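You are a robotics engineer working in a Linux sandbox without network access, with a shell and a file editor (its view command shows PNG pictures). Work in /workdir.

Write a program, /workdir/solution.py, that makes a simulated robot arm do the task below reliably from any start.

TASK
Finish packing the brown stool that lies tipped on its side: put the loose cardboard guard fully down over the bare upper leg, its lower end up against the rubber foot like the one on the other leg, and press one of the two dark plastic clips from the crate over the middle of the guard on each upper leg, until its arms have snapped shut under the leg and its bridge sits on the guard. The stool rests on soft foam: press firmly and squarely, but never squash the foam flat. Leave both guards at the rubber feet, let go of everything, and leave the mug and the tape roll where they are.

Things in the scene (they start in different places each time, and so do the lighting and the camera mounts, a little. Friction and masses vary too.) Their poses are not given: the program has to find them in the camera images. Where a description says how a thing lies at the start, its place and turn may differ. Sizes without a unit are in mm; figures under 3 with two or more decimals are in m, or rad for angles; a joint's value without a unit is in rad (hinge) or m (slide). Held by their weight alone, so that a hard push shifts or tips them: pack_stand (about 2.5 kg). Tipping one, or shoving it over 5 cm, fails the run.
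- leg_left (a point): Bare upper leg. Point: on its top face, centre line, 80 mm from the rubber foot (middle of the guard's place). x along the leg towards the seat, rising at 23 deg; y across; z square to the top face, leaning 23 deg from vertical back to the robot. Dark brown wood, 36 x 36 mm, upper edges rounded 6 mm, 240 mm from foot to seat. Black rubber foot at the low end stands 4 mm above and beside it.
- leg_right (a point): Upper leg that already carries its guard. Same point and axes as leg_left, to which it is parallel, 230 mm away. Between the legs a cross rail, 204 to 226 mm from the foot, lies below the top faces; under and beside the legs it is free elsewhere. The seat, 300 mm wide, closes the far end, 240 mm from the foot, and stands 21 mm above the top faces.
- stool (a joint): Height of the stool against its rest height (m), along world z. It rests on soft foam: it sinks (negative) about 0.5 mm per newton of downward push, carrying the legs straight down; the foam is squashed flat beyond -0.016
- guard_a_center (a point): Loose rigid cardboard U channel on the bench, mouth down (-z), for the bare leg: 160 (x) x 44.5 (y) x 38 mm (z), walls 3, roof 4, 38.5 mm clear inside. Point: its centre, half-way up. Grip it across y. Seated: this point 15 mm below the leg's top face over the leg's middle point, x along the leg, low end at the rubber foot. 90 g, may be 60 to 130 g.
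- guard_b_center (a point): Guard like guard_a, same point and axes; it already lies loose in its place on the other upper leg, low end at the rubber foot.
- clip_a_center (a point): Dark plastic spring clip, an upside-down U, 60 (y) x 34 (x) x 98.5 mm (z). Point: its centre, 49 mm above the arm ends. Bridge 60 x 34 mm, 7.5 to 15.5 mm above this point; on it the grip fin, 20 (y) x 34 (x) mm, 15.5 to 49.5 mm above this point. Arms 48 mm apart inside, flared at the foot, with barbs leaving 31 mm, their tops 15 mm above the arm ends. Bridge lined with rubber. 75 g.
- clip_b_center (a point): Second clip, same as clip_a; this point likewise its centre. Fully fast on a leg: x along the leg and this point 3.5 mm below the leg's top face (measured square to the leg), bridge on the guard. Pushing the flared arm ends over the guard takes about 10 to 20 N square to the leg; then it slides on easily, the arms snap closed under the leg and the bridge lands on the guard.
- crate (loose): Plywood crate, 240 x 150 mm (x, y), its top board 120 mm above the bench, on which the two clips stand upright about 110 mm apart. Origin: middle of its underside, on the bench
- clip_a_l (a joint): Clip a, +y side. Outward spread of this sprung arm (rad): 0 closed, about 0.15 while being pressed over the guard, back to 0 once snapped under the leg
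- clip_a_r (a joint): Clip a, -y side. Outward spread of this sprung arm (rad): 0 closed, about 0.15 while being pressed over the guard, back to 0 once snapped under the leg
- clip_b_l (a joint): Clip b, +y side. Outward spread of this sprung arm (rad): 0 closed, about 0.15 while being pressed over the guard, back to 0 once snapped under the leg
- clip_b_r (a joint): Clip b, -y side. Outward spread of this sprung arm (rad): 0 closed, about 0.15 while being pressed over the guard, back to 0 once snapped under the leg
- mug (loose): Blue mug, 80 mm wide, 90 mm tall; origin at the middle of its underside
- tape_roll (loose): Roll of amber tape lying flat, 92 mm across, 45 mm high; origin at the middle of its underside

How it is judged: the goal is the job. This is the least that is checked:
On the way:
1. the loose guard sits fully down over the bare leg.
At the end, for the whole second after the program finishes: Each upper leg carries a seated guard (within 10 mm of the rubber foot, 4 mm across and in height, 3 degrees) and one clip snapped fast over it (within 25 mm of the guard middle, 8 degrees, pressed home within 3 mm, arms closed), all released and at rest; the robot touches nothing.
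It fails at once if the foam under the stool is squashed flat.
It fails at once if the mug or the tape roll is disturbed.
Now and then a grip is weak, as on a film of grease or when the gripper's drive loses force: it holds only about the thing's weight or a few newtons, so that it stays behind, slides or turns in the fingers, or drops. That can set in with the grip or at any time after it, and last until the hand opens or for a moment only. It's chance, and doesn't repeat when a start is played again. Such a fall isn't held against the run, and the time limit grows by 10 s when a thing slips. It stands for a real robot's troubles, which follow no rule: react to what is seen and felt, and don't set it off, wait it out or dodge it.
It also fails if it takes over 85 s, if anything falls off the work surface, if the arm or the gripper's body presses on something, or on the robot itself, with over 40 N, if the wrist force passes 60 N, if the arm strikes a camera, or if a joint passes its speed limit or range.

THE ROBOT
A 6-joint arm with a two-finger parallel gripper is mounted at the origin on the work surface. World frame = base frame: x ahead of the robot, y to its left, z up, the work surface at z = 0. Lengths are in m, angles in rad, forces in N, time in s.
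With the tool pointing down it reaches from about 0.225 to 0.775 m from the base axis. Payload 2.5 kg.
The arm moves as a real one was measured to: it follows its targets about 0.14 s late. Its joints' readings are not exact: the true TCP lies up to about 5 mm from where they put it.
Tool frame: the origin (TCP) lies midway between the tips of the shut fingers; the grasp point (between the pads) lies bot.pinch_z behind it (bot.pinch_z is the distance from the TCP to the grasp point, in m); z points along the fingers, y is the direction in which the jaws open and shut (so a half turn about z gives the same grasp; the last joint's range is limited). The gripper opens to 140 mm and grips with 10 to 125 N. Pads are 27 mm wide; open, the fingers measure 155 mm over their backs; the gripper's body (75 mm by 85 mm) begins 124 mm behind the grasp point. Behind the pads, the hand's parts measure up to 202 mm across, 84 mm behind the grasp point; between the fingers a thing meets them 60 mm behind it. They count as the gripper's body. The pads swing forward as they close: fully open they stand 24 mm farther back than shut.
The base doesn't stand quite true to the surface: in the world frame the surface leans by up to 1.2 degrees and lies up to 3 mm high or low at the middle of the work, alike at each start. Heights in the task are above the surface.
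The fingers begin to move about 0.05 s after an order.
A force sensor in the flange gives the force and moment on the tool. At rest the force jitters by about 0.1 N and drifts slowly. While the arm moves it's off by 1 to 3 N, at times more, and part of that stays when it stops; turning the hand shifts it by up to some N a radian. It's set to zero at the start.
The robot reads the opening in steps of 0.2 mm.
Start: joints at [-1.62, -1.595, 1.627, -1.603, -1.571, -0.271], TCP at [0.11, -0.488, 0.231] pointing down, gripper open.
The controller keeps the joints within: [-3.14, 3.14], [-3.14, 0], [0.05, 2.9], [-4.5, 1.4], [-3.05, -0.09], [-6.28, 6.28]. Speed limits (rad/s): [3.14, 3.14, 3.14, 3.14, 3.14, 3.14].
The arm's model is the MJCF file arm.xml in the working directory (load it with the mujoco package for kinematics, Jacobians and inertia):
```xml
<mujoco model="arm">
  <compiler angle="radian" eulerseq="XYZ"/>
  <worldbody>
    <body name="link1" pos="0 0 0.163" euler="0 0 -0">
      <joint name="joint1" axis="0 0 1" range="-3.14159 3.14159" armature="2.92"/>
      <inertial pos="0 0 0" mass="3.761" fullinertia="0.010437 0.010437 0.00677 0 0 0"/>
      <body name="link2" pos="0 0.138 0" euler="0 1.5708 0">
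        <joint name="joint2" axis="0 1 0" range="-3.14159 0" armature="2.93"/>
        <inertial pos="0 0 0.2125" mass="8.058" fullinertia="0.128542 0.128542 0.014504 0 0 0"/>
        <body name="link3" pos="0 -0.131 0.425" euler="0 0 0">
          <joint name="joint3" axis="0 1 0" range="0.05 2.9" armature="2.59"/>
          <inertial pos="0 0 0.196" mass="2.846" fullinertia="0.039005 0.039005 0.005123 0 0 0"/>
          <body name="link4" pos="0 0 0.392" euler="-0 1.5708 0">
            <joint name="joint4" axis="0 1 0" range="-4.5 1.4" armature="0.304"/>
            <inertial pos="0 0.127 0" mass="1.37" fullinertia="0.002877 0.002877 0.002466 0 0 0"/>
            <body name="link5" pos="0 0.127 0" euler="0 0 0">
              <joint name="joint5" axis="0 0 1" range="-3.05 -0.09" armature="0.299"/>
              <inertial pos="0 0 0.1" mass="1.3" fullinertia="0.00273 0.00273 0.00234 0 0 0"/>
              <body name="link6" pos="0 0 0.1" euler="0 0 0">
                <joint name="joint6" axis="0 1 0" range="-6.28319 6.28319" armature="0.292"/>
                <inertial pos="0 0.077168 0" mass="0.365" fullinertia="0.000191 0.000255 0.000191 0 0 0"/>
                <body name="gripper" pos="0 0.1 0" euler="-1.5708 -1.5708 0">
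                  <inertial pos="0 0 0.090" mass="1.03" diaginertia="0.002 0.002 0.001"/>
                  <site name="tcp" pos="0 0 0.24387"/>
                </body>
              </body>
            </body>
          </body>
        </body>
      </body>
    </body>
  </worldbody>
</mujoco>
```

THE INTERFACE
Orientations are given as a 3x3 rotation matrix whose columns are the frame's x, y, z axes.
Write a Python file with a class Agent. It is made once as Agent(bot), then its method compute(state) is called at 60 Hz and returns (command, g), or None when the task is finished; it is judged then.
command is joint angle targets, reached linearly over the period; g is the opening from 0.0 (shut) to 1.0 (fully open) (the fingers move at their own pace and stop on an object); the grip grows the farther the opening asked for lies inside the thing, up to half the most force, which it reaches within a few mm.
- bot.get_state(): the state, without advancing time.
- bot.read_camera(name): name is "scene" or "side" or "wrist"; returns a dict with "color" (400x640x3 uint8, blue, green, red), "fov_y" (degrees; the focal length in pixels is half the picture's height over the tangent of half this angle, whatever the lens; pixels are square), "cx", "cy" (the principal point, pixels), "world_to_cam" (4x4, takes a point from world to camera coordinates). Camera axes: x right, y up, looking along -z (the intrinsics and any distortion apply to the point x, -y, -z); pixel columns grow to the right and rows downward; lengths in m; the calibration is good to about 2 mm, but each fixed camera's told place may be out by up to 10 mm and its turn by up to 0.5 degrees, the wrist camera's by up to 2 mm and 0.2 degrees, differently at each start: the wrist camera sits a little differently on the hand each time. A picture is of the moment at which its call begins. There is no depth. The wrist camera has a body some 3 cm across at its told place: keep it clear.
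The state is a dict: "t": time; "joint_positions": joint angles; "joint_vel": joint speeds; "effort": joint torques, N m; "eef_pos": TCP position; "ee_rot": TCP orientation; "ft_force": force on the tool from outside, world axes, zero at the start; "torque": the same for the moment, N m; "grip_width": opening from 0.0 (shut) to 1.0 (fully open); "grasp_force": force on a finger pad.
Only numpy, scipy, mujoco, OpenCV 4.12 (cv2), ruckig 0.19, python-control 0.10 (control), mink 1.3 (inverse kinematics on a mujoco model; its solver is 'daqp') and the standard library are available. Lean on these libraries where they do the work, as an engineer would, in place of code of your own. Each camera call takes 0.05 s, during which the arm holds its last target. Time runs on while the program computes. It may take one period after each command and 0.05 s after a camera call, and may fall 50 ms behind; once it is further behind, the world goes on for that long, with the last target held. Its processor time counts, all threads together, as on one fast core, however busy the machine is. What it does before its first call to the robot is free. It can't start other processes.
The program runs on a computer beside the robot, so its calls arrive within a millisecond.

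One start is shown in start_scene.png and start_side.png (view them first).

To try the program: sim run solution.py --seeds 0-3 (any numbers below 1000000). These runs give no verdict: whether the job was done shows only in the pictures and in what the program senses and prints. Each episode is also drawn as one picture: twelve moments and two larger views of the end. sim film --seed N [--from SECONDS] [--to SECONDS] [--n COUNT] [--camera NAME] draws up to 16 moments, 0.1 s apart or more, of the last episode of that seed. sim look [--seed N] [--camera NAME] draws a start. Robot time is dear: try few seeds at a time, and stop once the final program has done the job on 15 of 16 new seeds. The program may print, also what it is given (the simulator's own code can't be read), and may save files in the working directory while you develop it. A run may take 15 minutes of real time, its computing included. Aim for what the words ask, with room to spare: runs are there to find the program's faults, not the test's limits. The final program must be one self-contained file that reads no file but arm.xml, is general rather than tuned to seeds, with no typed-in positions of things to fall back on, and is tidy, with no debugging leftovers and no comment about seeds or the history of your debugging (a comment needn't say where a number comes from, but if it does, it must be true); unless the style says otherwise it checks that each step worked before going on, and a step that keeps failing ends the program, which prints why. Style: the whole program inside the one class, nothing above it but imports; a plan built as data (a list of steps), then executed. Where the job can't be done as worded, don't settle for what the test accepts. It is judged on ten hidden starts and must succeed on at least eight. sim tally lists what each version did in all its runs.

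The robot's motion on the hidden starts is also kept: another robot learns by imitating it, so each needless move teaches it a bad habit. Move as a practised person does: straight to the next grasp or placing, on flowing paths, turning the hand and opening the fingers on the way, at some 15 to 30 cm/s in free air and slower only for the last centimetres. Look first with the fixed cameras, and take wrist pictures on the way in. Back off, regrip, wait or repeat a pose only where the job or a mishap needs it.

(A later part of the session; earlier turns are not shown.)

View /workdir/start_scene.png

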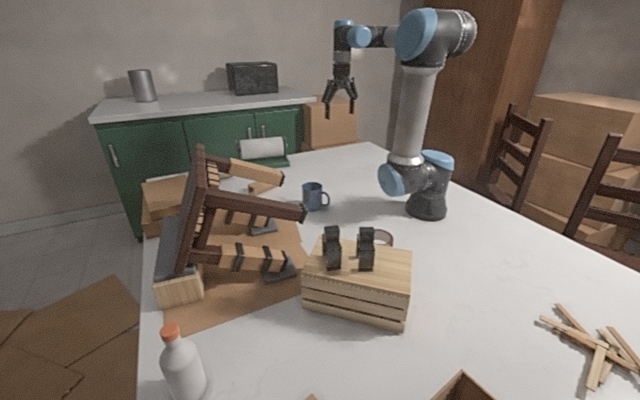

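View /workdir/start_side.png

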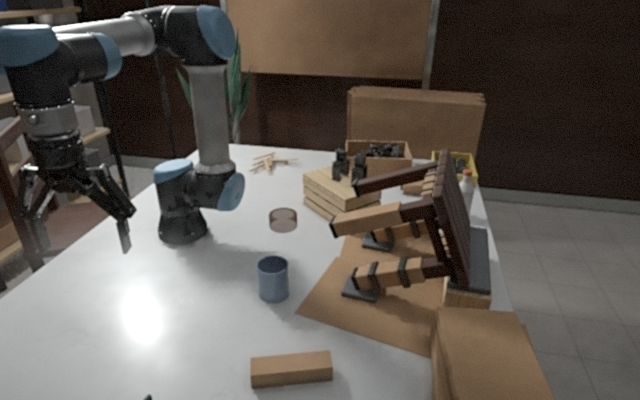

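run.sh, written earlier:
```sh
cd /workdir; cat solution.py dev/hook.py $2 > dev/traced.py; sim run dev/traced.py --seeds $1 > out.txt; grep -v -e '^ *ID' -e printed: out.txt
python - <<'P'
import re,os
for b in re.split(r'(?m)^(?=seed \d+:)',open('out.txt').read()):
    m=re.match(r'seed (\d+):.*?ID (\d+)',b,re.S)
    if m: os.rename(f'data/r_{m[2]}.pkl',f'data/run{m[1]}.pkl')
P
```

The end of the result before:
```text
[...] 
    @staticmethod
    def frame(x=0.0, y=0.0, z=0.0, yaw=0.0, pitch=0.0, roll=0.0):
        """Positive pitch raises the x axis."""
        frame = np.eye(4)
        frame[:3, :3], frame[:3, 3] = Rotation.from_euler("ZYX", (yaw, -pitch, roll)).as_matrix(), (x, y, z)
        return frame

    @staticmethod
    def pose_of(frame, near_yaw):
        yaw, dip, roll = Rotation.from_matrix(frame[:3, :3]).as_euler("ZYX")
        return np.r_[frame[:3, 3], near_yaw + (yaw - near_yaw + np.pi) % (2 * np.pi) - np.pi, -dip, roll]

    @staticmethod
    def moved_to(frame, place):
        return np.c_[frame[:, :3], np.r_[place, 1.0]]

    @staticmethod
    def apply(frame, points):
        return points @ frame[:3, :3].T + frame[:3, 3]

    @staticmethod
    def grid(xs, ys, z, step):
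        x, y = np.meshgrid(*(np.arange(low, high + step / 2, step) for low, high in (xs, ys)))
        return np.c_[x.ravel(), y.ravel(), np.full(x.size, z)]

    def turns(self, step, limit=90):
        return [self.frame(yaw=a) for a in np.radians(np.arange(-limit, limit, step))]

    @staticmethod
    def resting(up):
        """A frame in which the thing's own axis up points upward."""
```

```bash
cd /workdir && sed -n 728,775p solution.py; sed -n 995,1015p solution.py; cat dev/run.sh dev/drop.py dev/hook.py; cat dev/pl.py dev/ed.py
```

```bash
cd /workdir/dev && OMP_NUM_THREADS=1 python pl.py 8 3.0 9.0 4; cd ..; sim tally | tail -30
```

```text
        thing.grip = self.frame(x=x, z=z, pitch=pitch)

    # ------------------------------------------------------------------ vision

    def look(self, name):
        """Takes a picture and prepares it; free marks the pixels not hidden by the fingers."""
        self.state = self.bot.get_state()
        shot = self.bot.read_camera(name)
        to_camera = np.diag([1.0, -1.0, -1.0, 1.0]) @ np.array(shot["world_to_cam"])
        if name == "wrist":
            to_camera = to_camera @ self.frame(*self.hand()[:3, :3] @ self.mount_error)
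        image = cv2.GaussianBlur(np.sqrt(shot["color"].astype(np.float32) + 6), (0, 0), 0.7)
        view = SimpleNamespace(to_camera=to_camera, eye=np.linalg.inv(to_camera)[:3, 3], image=image, maps={},
                               focal=float(len(image) / 2 / np.tan(np.radians(shot["fov_y"]) / 2)),
                               centre=(float(shot["cx"]), float(shot["cy"])), free=np.ones(image.shape[:2], np.uint8))
        if name == "wrist":
            self.cover(view, self.hand(), self.metres(sum(self.finger_boxes(), [])))
            self.wrist_views.append(view)
        return view

    def in_view(self, points):
        """Whether the wrist camera would now see nearly all of the points."""
        self.lens.to_camera = self.lens.from_hand @ np.linalg.inv(self.hand())
        self.lens.free[:] = 0
        self.lens.free[25:, 25:-25] = 1
        self.cover(self.lens, self.hand(), self.metres(sum(self.finger_boxes(), [])))
        return self.sample(self.lens.free, self.project(self.lens, points[None])).mean() > 0.95

    def cover(self, view, frame, boxes):
        for box in boxes:
            corners = self.project(view, self.apply(frame, np.array(list(itertools.product(*box)))))
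            hull = cv2.convexHull(np.round(corners).astype(np.int32))
            cv2.fillConvexPoly(view.free, hull, 0)
            cv2.polylines(view.free, [hull], True, 0, 3)

    @staticmethod
    def feature(view, name):
        """Per-pixel maps: edge direction as a doubled angle (grain), and the tones warm, blue and dark."""
        if name not in view.maps:
            image, channels = view.image, np.ones((1, 3), np.float32)
            if name == "grain":
                gx, gy = cv2.Sobel(image, -1, 1, 0, scale=0.25), cv2.Sobel(image, -1, 0, 1, scale=0.25)
                xx, yy, xy = (cv2.blur(cv2.transform(p, channels), (3, 3)) for p in (gx * gx, gy * gy, gx * gy))
                result = cv2.merge([part * view.free / (xx + yy + 0.5) for part in (yy - xx, -2 * xy)])
            else:
                warmth, blue = 2 * np.log(image[..., 2] / image[..., 0]), image[::4, ::4, 0]
                warmth -= np.median(warmth[::4, ::4][blue >= np.percentile(blue, 90)])
                result = warmth < -0.15 if name == "blue" else warmth > 0.07
    def turns(self, step, limit=90):
        return [self.frame(yaw=a) for a in np.radians(np.arange(-limit, limit, step))]

    @staticmethod
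    def resting(up):
        """A frame in which the thing's own axis up points upward."""
        frame, level = np.eye(4), np.abs(np.roll(up, 1))
        frame[:3, :3] = level, np.cross(up, level), up
        return frame

    @staticmethod
    def resting_slack(up, height):
        """Slack for fitting a thing that lies with its axis up pointing upward."""
        vertical = np.abs(up) > 0.7
        return (*np.where(vertical, height, 0.01), *np.where(vertical, 0.2, 0.01))

    @staticmethod
    def rest_height(thing, up):
        return -(thing.shape.sparse @ up).min()
cd /workdir; cat solution.py dev/hook.py $2 > dev/traced.py; sim run dev/traced.py --seeds $1 > out.txt; grep -v -e '^ *ID' -e printed: out.txt
python - <<'P'
import re,os
for b in re.split(r'(?m)^(?=seed \d+:)',open('out.txt').read()):
    m=re.match(r'seed (\d+):.*?ID (\d+)',b,re.S)
    if m: os.rename(f'data/r_{m[2]}.pkl',f'data/run{m[1]}.pkl')
P

Traced=Agent
class Agent(Traced):
    t0=None;plan_=None
    CASES={'542.8':(1,'carry',.05),'531.7':(0,'carry',.9),'538.2':(0,'carry',1.1),'588.0':(0,'seat_guard',.5),'578.4':(1,'snap_clip',.85),'621.5':(0,'carry',.8),'475.4':(1,'carry',.96),'579.1':(2,'carry',.3)}
    def compute(s,st):
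        r=super().compute(st)
        if r is None: return r
        if s.plan_ is None: s.plan_=s.CASES[min(s.CASES,key=lambda k:abs(float(k)-s.stool[0,3]*1e3))];print('INJECT',s.plan_)
        if s.t0 is None and s.stepname==s.plan_[1] and s.held is s.things[s.plan_[0]]: s.t0=st['t']+s.plan_[2]
        if s.t0 and s.t0<st['t']<s.t0+.15: return r[0],r[1]+.015/.14
        if s.t0 and s.t0+.15<st['t']<s.t0+.2 and s.plan_[1]!='carry' and s.held: s.force_fail=1
        return r
    force_fail=0
    def push_on(s,p,c):
        if s.force_fail==1: s.force_fail=2;s.t0=-9;p.deadline=0
        yield from super().push_on(p,c)


import pickle, time
Base = Agent
def par(T):
    p=Base.pose_of(T,0);return np.r_[p[:3]*1e3,np.degrees(p[3:])].round(1).tolist()
class Spy:
    def __init__(s,bot): s.bot=bot;s.shots=[]
    def get_state(s): s.st=s.bot.get_state();return s.st
    def read_camera(s,n):
        c=s.bot.read_camera(n);s.shots.append(dict(c,name=n,state=s.st,fits=[]));return c
class Agent(Base):
    def __init__(s,bot):
        s.log=[];s.stepname='';s.depth=0;s.pl=[]
        for n in 'survey fetch carry seat_guard snap_clip release withdraw turn_upright put_back set_down relocate'.split():
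            if hasattr(s,n): setattr(s,n,s.wrap(n,getattr(s,n)))
        super().__init__(Spy(bot))
    def say(s,*a): print('%.2f'%s.state['t'],*a)
    def wrap(s,n,f):
        def g(*a,**k):
            s.stepname=n;s.pl=[];t0=s.state['t']
            try: yield from f(*a,**k)
            finally:
                if s.pl:
                    P=np.array(s.pl);s.say(n,'dur %.1f'%(s.state['t']-t0),'Fmax',np.abs(P[:,1:4]).max(0).round(1),'gap end %.1f min %.1f'%(P[-1,0]*1e3,P[:,0].min()*1e3),'xy',(P[-1,4:6]*1e3).round(1))
            if n=='survey': s.say('stool',par(s.stool),'mount',(s.mount_error*1e3).round(1))
        g.__name__=n;return g
    def shname(s,sh):
        for k,v in vars(s).items():
            if v is sh: return k
        for i,v in enumerate(s.stool_shapes):
            if v is sh: return 'stool%d'%i
    def note(s,sh,r,kind):
        if r.frame is not None and s.shname(sh): s.bot.shots[-1]['fits'].append((s.shname(sh),r.frame,float(r.quality),kind))
    def look(s,n):
        v=super().look(n);s.bot.shots[-1].update(step=s.stepname,mount=s.mount_error.copy(),held=s.held and (s.held.name,s.held.grip),stool=s.stool,frames=[t.frame for t in s.things]);return v
    def find(s,v,sh,*a,**k):
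        s.depth+=1;r=super().find(v,sh,*a,**k);s.depth-=1;s.note(sh,r,'find');return r
    def fit(s,v,sh,*a,**k):
        r=super().fit(v,sh,*a,**k)
        if not s.depth: s.note(sh,r,'fit')
        return r
    def check_place(s,th,f,p):
        s.say('  placed',th.name,par(np.linalg.inv(p)@f),'q%.2f'%s.bot.shots[-1]['fits'][-1][2]);super().check_place(th,f,p)
    def check_grip(s,v,th):
        super().check_grip(v,th)
        if th.grip[2,3]!=th.grip_z or abs(th.grip[0,3])>.002: s.say('  GRIP',par(th.grip),[round(f[2],2) for f in s.bot.shots[-1]['fits']])
    def hunt(s,th,c,r):
        f=super().hunt(th,c,r);s.say('  HUNT shot',len(s.bot.shots)-1,c.round(3),r,'q%.2f'%f.quality,f.frame is not None and ((f.frame[:3,3]*1e3).round(),f.frame[2,:3].round(1)),[round(f[2],2) for f in s.bot.shots[-1]['fits']],list(s.bystanders));return f
    def push_on(s,p,*a,**k):
        yield from super().push_on(p,*a,**k);s.pl.append(np.r_[p.gap,p.force,p.target])
    def compute(s,st):
        t=time.process_time()
        try: r=super().compute(st)
        except Exception:
            import traceback;print(traceback.format_exc());r=None
        if s.held and s.log and s.log[-1][0]['grasp_force']>35>st['grasp_force']: s.say('  WEAK',s.stepname)
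        s.log.append((st,s.pose.copy(),s.stepname,s.pl[-1] if s.pl else None,time.process_time()-t))
        if r is None or (np.linalg.norm(st['ft_force'])>40 or st['t']>83) and not hasattr(s,'dumped'):
            s.dumped=1
            k=int(abs(s.bot.shots[1]['world_to_cam'][0][3])*1e7);print('ID',k)
            pickle.dump(dict(shots=s.bot.shots,log=s.log),open('data/r_%d.pkl'%k,'wb'))
        return r
from lib import *;import sys
L=load('run'+sys.argv[1])['log'];t0,t1=map(float,sys.argv[2:4]);n=int(sys.argv[4])
for st,p,nm,pl,dt in [l for l in L if t0<=l[0]['t']<=t1][::n]:
    print('%.2f %-10s'%(st['t'],nm),(st['eef_pos']*1e3).round(1),'F',st['ft_force'].round(1),'w %.1f g %.0f'%(st['grip_width']*140,st['grasp_force']),'' if pl is None else (pl*[1e3,1,1,1,1e3,1e3,1e3]).round(1))
import re
class Ed:
    def __init__(s): s.t=open('/workdir/solution.py').read()
    def r(s,a,b):
        assert s.t.count(a)==1,(s.t.count(a),a);s.t=s.t.replace(a,b)
    def fn(s,name,new):
        m=re.search(r'(?ms)^(    @staticmethod\n)?    def %s\(.*?(?=^    (def |@|# --)|\Z)'%name,s.t);assert m,name
        s.t=s.t[:m.start()]+(new.strip('\n')+'\n\n' if new else '')+s.t[m.end():]
    def save(s): open('/workdir/solution.py','w').write(s.t.rstrip('\n')+'\n')
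```

```text
3.00 fetch      [ 528.7 -279.2   69.4] F [12.4  2.9 -1.1] w 74.5 g 0 
3.07 fetch      [ 531.3 -276.5   57.7] F [11.   2.8 -0.3] w 74.5 g 0 
3.13 fetch      [ 532.4 -275.3   47.6] F [11.7  3.8 -0.4] w 74.5 g 0 
3.25 fetch      [ 532.8 -274.7   34.8] F [12.6  3.6 -0.6] w 74.5 g 0 
3.32 fetch      [ 532.9 -274.8   29.6] F [13.1  3.7  0.4] w 74.5 g 0 
3.38 fetch      [ 532.5 -274.8   23.9] F [12.3  3.6  0.1] w 74.5 g 0 
3.45 fetch      [ 532.  -274.8   18.4] F [11.6  4.7 -0.1] w 74.5 g 0 
3.52 fetch      [ 531.8 -274.8   13.5] F [12.4  3.5 -0.5] w 74.5 g 0 
3.58 fetch      [ 531.7 -274.8    9.4] F [11.7  3.2 -0.1] w 74.5 g 0 
3.65 fetch      [ 531.7 -274.8    6.6] F [12.6  4.   0. ] w 74.5 g 0 
3.72 fetch      [ 531.7 -274.7    4.9] F [12.8  4.2  0. ] w 74.5 g 0 
3.78 fetch      [ 531.7 -274.8    4.3] F [13.   4.2 -0.1] w 64.6 g 0 
3.85 fetch      [ 531.7 -274.8    4. ] F [12.8  4.  -0.1] w 47.9 g 0 
3.98 carry      [ 532.1 -275.1    4.5] F [11.6  5.1  6.7] w 41.8 g 62 
4.04 carry      [ 531.9 -275.     4.7] F [12.   4.8 -0.9] w 41.8 g 61 
4.11 carry      [ 531.5 -274.7    6.3] F [11.2  4.2 -2.8] w 43.2 g 33 
4.17 carry      [ 531.5 -274.6   11.4] F [11.7  3.9 -2.7] w 44.3 g 5 
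4.24 carry      [ 531.5 -274.7   20.2] F [11.4  2.9 -2.9] w 44.3 g 2 
4.31 carry      [ 531.6 -275.    32.9] F [13.2  3.5 -1.3] w 39.5 g 0 
4.38 carry      [ 532.  -275.6   48.8] F [11.   5.1 -1.7] w 32.7 g 0 
4.44 carry      [ 532.5 -276.6   65.4] F [12.6  3.1  0.7] w 32.5 g 0 
4.51 relocate   [ 532.9 -277.5   78.7] F [12.4  2.8  2. ] w 32.5 g 0 
4.58 relocate   [ 533.  -278.    86.2] F [11.8  4.2  1.5] w 38.4 g 0 
4.64 fetch      [ 532.9 -278.    89.2] F [12.1  3.8  0.5] w 54.8 g 0 
4.99 fetch      [ 532.6 -277.9   90.9] F [12.   4.2  0.2] w 74.5 g 0 
5.06 fetch      [ 532.8 -277.8   89.8] F [12.3  3.7  1.3] w 74.5 g 0 
5.12 fetch      [ 532.8 -277.6   85.3] F [11.8  3.8  1.6] w 74.5 g 0 
5.19 fetch      [ 532.6 -276.9   76.4] F [12.1  3.6  1.6] w 74.5 g 0 
5.26 fetch      [ 532.3 -276.    65.3] F [12.2  4.8 -0.5] w 74.5 g 0 
5.33 fetch      [ 532.  -275.2   54.6] F [11.6  3.9 -0.3] w 74.5 g 0 
5.44 fetch      [ 531.7 -274.8   39.6] F [12.5  3.8 -0.8] w 74.5 g 0 
5.51 fetch      [ 531.8 -274.8   34.2] F [12.2  4.2  0.1] w 74.5 g 0 
5.58 fetch      [ 531.8 -274.9   28.4] F [12.1  3.7 -0.2] w 74.5 g 0 
5.64 fetch      [ 531.6 -274.8   22.3] F [12.2  3.6  0.1] w 74.5 g 0 
5.71 fetch      [ 531.5 -274.8   16.8] F [12.   3.4 -1. ] w 74.5 g 0 
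5.78 fetch      [ 531.4 -274.8   12. ] F [12.7  3.9  0.4] w 74.5 g 0 
5.84 fetch      [ 531.4 -274.7    7.9] F [12.3  4.1 -0.7] w 74.5 g 0 
5.91 fetch      [ 531.3 -274.7    5.4] F [11.9  3.8  0.2] w 74.5 g 0 
5.97 fetch      [ 531.4 -274.7    4.4] F [12.7  3.6  0.3] w 72.2 g 0 
6.04 fetch      [ 531.4 -274.7    4. ] F [11.9  3.2  0.5] w 56.3 g 0 
6.11 carry      [ 531.6 -275.     4.2] F [10.8  2.1  7.7] w 41.8 g 62 
6.22 carry      [ 531.8 -275.1    4.5] F [13.4  2.2  4.6] w 41.8 g 61 
6.29 carry      [ 531.4 -274.7    5.1] F [12.2  3.3 -1.1] w 41.8 g 61 
6.36 carry      [ 531.2 -274.6    8.3] F [13.1  4.4 -2.7] w 43.2 g 33 
6.42 carry      [ 531.1 -274.6   15.2] F [12.2  3.7 -1.9] w 44.3 g 3 
6.49 carry      [ 531.2 -274.7   26. ] F [12.8  3.5 -1.3] w 44.3 g 1 
6.56 carry      [ 531.5 -275.    40.5] F [12.8  4.7 -2.4] w 34.0 g 0 
6.62 carry      [ 531.9 -275.8   57.3] F [13.5  5.9  0.4] w 32.5 g 0 
6.69 carry      [ 532.4 -276.8   72.6] F [13.1  4.9 -0.6] w 32.5 g 0 
6.76 relocate   [ 532.6 -277.5   83.1] F [12.7  4.8  1.3] w 32.5 g 0 
6.83 relocate   [ 532.5 -277.7   88. ] F [12.4  4.2  0.2] w 46.6 g 0 
7.08 relocate   [ 532.2 -277.5   90.8] F [12.5  4.4 -1.1] w 74.5 g 0 
7.15 relocate   [ 532.1 -277.4   91.1] F [12.4  4.1 -1.3] w 74.5 g 0 
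7.22 relocate   [ 532.  -277.4   93.2] F [11.5  3.9 -1.8] w 74.5 g 0 
7.28 relocate   [ 531.9 -277.4   98.3] F [12.6  3.9 -3.3] w 74.5 g 0 
7.35 relocate   [ 531.8 -277.4  107.2] F [11.7  3.4 -2.6] w 74.5 g 0 
7.42 relocate   [ 531.2 -277.3  119.7] F [11.8  4.2 -2.6] w 76.8 g 0 
7.48 relocate   [ 529.  -276.2  135.4] F [12.2  4.8  0.9] w 92.6 g 0 
7.55 relocate   [ 525.4 -274.3  152.4] F [12.7  3.4  0.6] w 109.4 g 0 
7.62 relocate   [ 520.9 -272.   170. ] F [11.4  2.6 -0.5] w 126.1 g 0 
7.68 relocate   [ 515.9 -269.3  187.7] F [11.2  1.6 -0.2] w 139.4 g 0 
7.75 relocate   [ 510.7 -266.5  205.3] F [12.3  2.9 -0. ] w 140.0 g 0 
7.82 relocate   [ 505.3 -263.6  223. ] F [11.6  2.4  2.2] w 140.0 g 0 
7.88 relocate   [ 499.8 -260.6  240.6] F [10.7  1.4 -0.4] w 140.0 g 0 
7.95 relocate   [ 494.2 -257.6  258.2] F [8.9 0.3 0. ] w 140.0 g 0 
8.02 relocate   [ 488.5 -254.5  275.7] F [8.6 1.5 0.7] w 140.0 g 0 
8.08 relocate   [ 482.9 -251.4  293. ] F [ 8.  -0.1  0.9] w 140.0 g 0 
8.15 relocate   [ 477.4 -248.3  309.2] F [ 6.6 -1.3  1.6] w 140.0 g 0 
8.22 relocate   [ 472.4 -245.5  323.8] F [ 5.5 -1.9  1.6] w 140.0 g 0 
8.28 relocate   [ 467.7 -242.9  336.7] F [ 7.3 -0.   0.5] w 140.0 g 0 
8.35 relocate   [ 463.5 -240.6  347.9] F [7.8 0.6 0.1] w 140.0 g 0 
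8.42 relocate   [ 459.7 -238.4  357.6] F [ 6.9  0.3 -0.2] w 140.0 g 0 
8.48 relocate   [ 456.1 -236.5  366. ] F [ 6.2  0.2 -0.4] w 140.0 g 0 
8.55 relocate   [ 452.8 -234.6  373.2] F [ 7.  -0.4  0.8] w 140.0 g 0 
8.62 relocate   [ 449.5 -232.8  379.1] F [ 7.4 -0.5  2.6] w 140.0 g 0 
8.68 relocate   [ 446.5 -231.2  381.7] F [7.2 0.5 1.8] w 140.0 g 0 
8.75 relocate   [ 444.7 -230.2  380.5] F [6.3 1.  1.2] w 140.0 g 0 
8.82 relocate   [ 444.  -229.8  377.3] F [7.1 1.  0.1] w 140.0 g 0 
8.88 relocate   [ 443.9 -229.7  374. ] F [7.7 0.4 0.2] w 140.0 g 0 
8.95 fetch      [ 444.  -229.7  371.6] F [ 7.5 -0.1  0.4] w 140.0 g 0 
version 1, dev/cap0.py: 2 runs, on seeds 0-1; peak wrist force 0 N, highest fall 0 mm
version 2, dev/cap0.py: 16 runs, on seeds 0-15; peak wrist force 0 N, highest fall 0 mm
version 3, dev/survey.py: 1 runs, on seeds 2; peak wrist force 1 N, highest fall 0 mm
version 4, dev/traced.py: 1 runs, on seeds 2; peak wrist force 23 N, highest fall 0 mm
version 5, dev/traced.py: 4 runs, on seeds 0-1,3-4; peak wrist force 60 N, highest fall 0 mm
version 6, dev/traced.py: 4 runs, on seeds 0,5-7; peak wrist force 16 N, highest fall 0 mm
version 7, dev/traced.py: 7 runs, on seeds 0,5-10; peak wrist force 27 N, highest fall 0 mm
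version 8, dev/traced.py: 2 runs, on seeds 7-8; peak wrist force 21 N, highest fall 0 mm
version 9, dev/traced.py: 4 runs, on seeds 11-14; peak wrist force 59 N, highest fall 272 mm
version 10, dev/traced.py: 6 runs, on seeds 15-20; peak wrist force 37 N, highest fall 218 mm
version 11, dev/traced.py: 6 runs, on seeds 5-10; peak wrist force 47 N, highest fall 158 mm
The program as it stands hasn't run.
```

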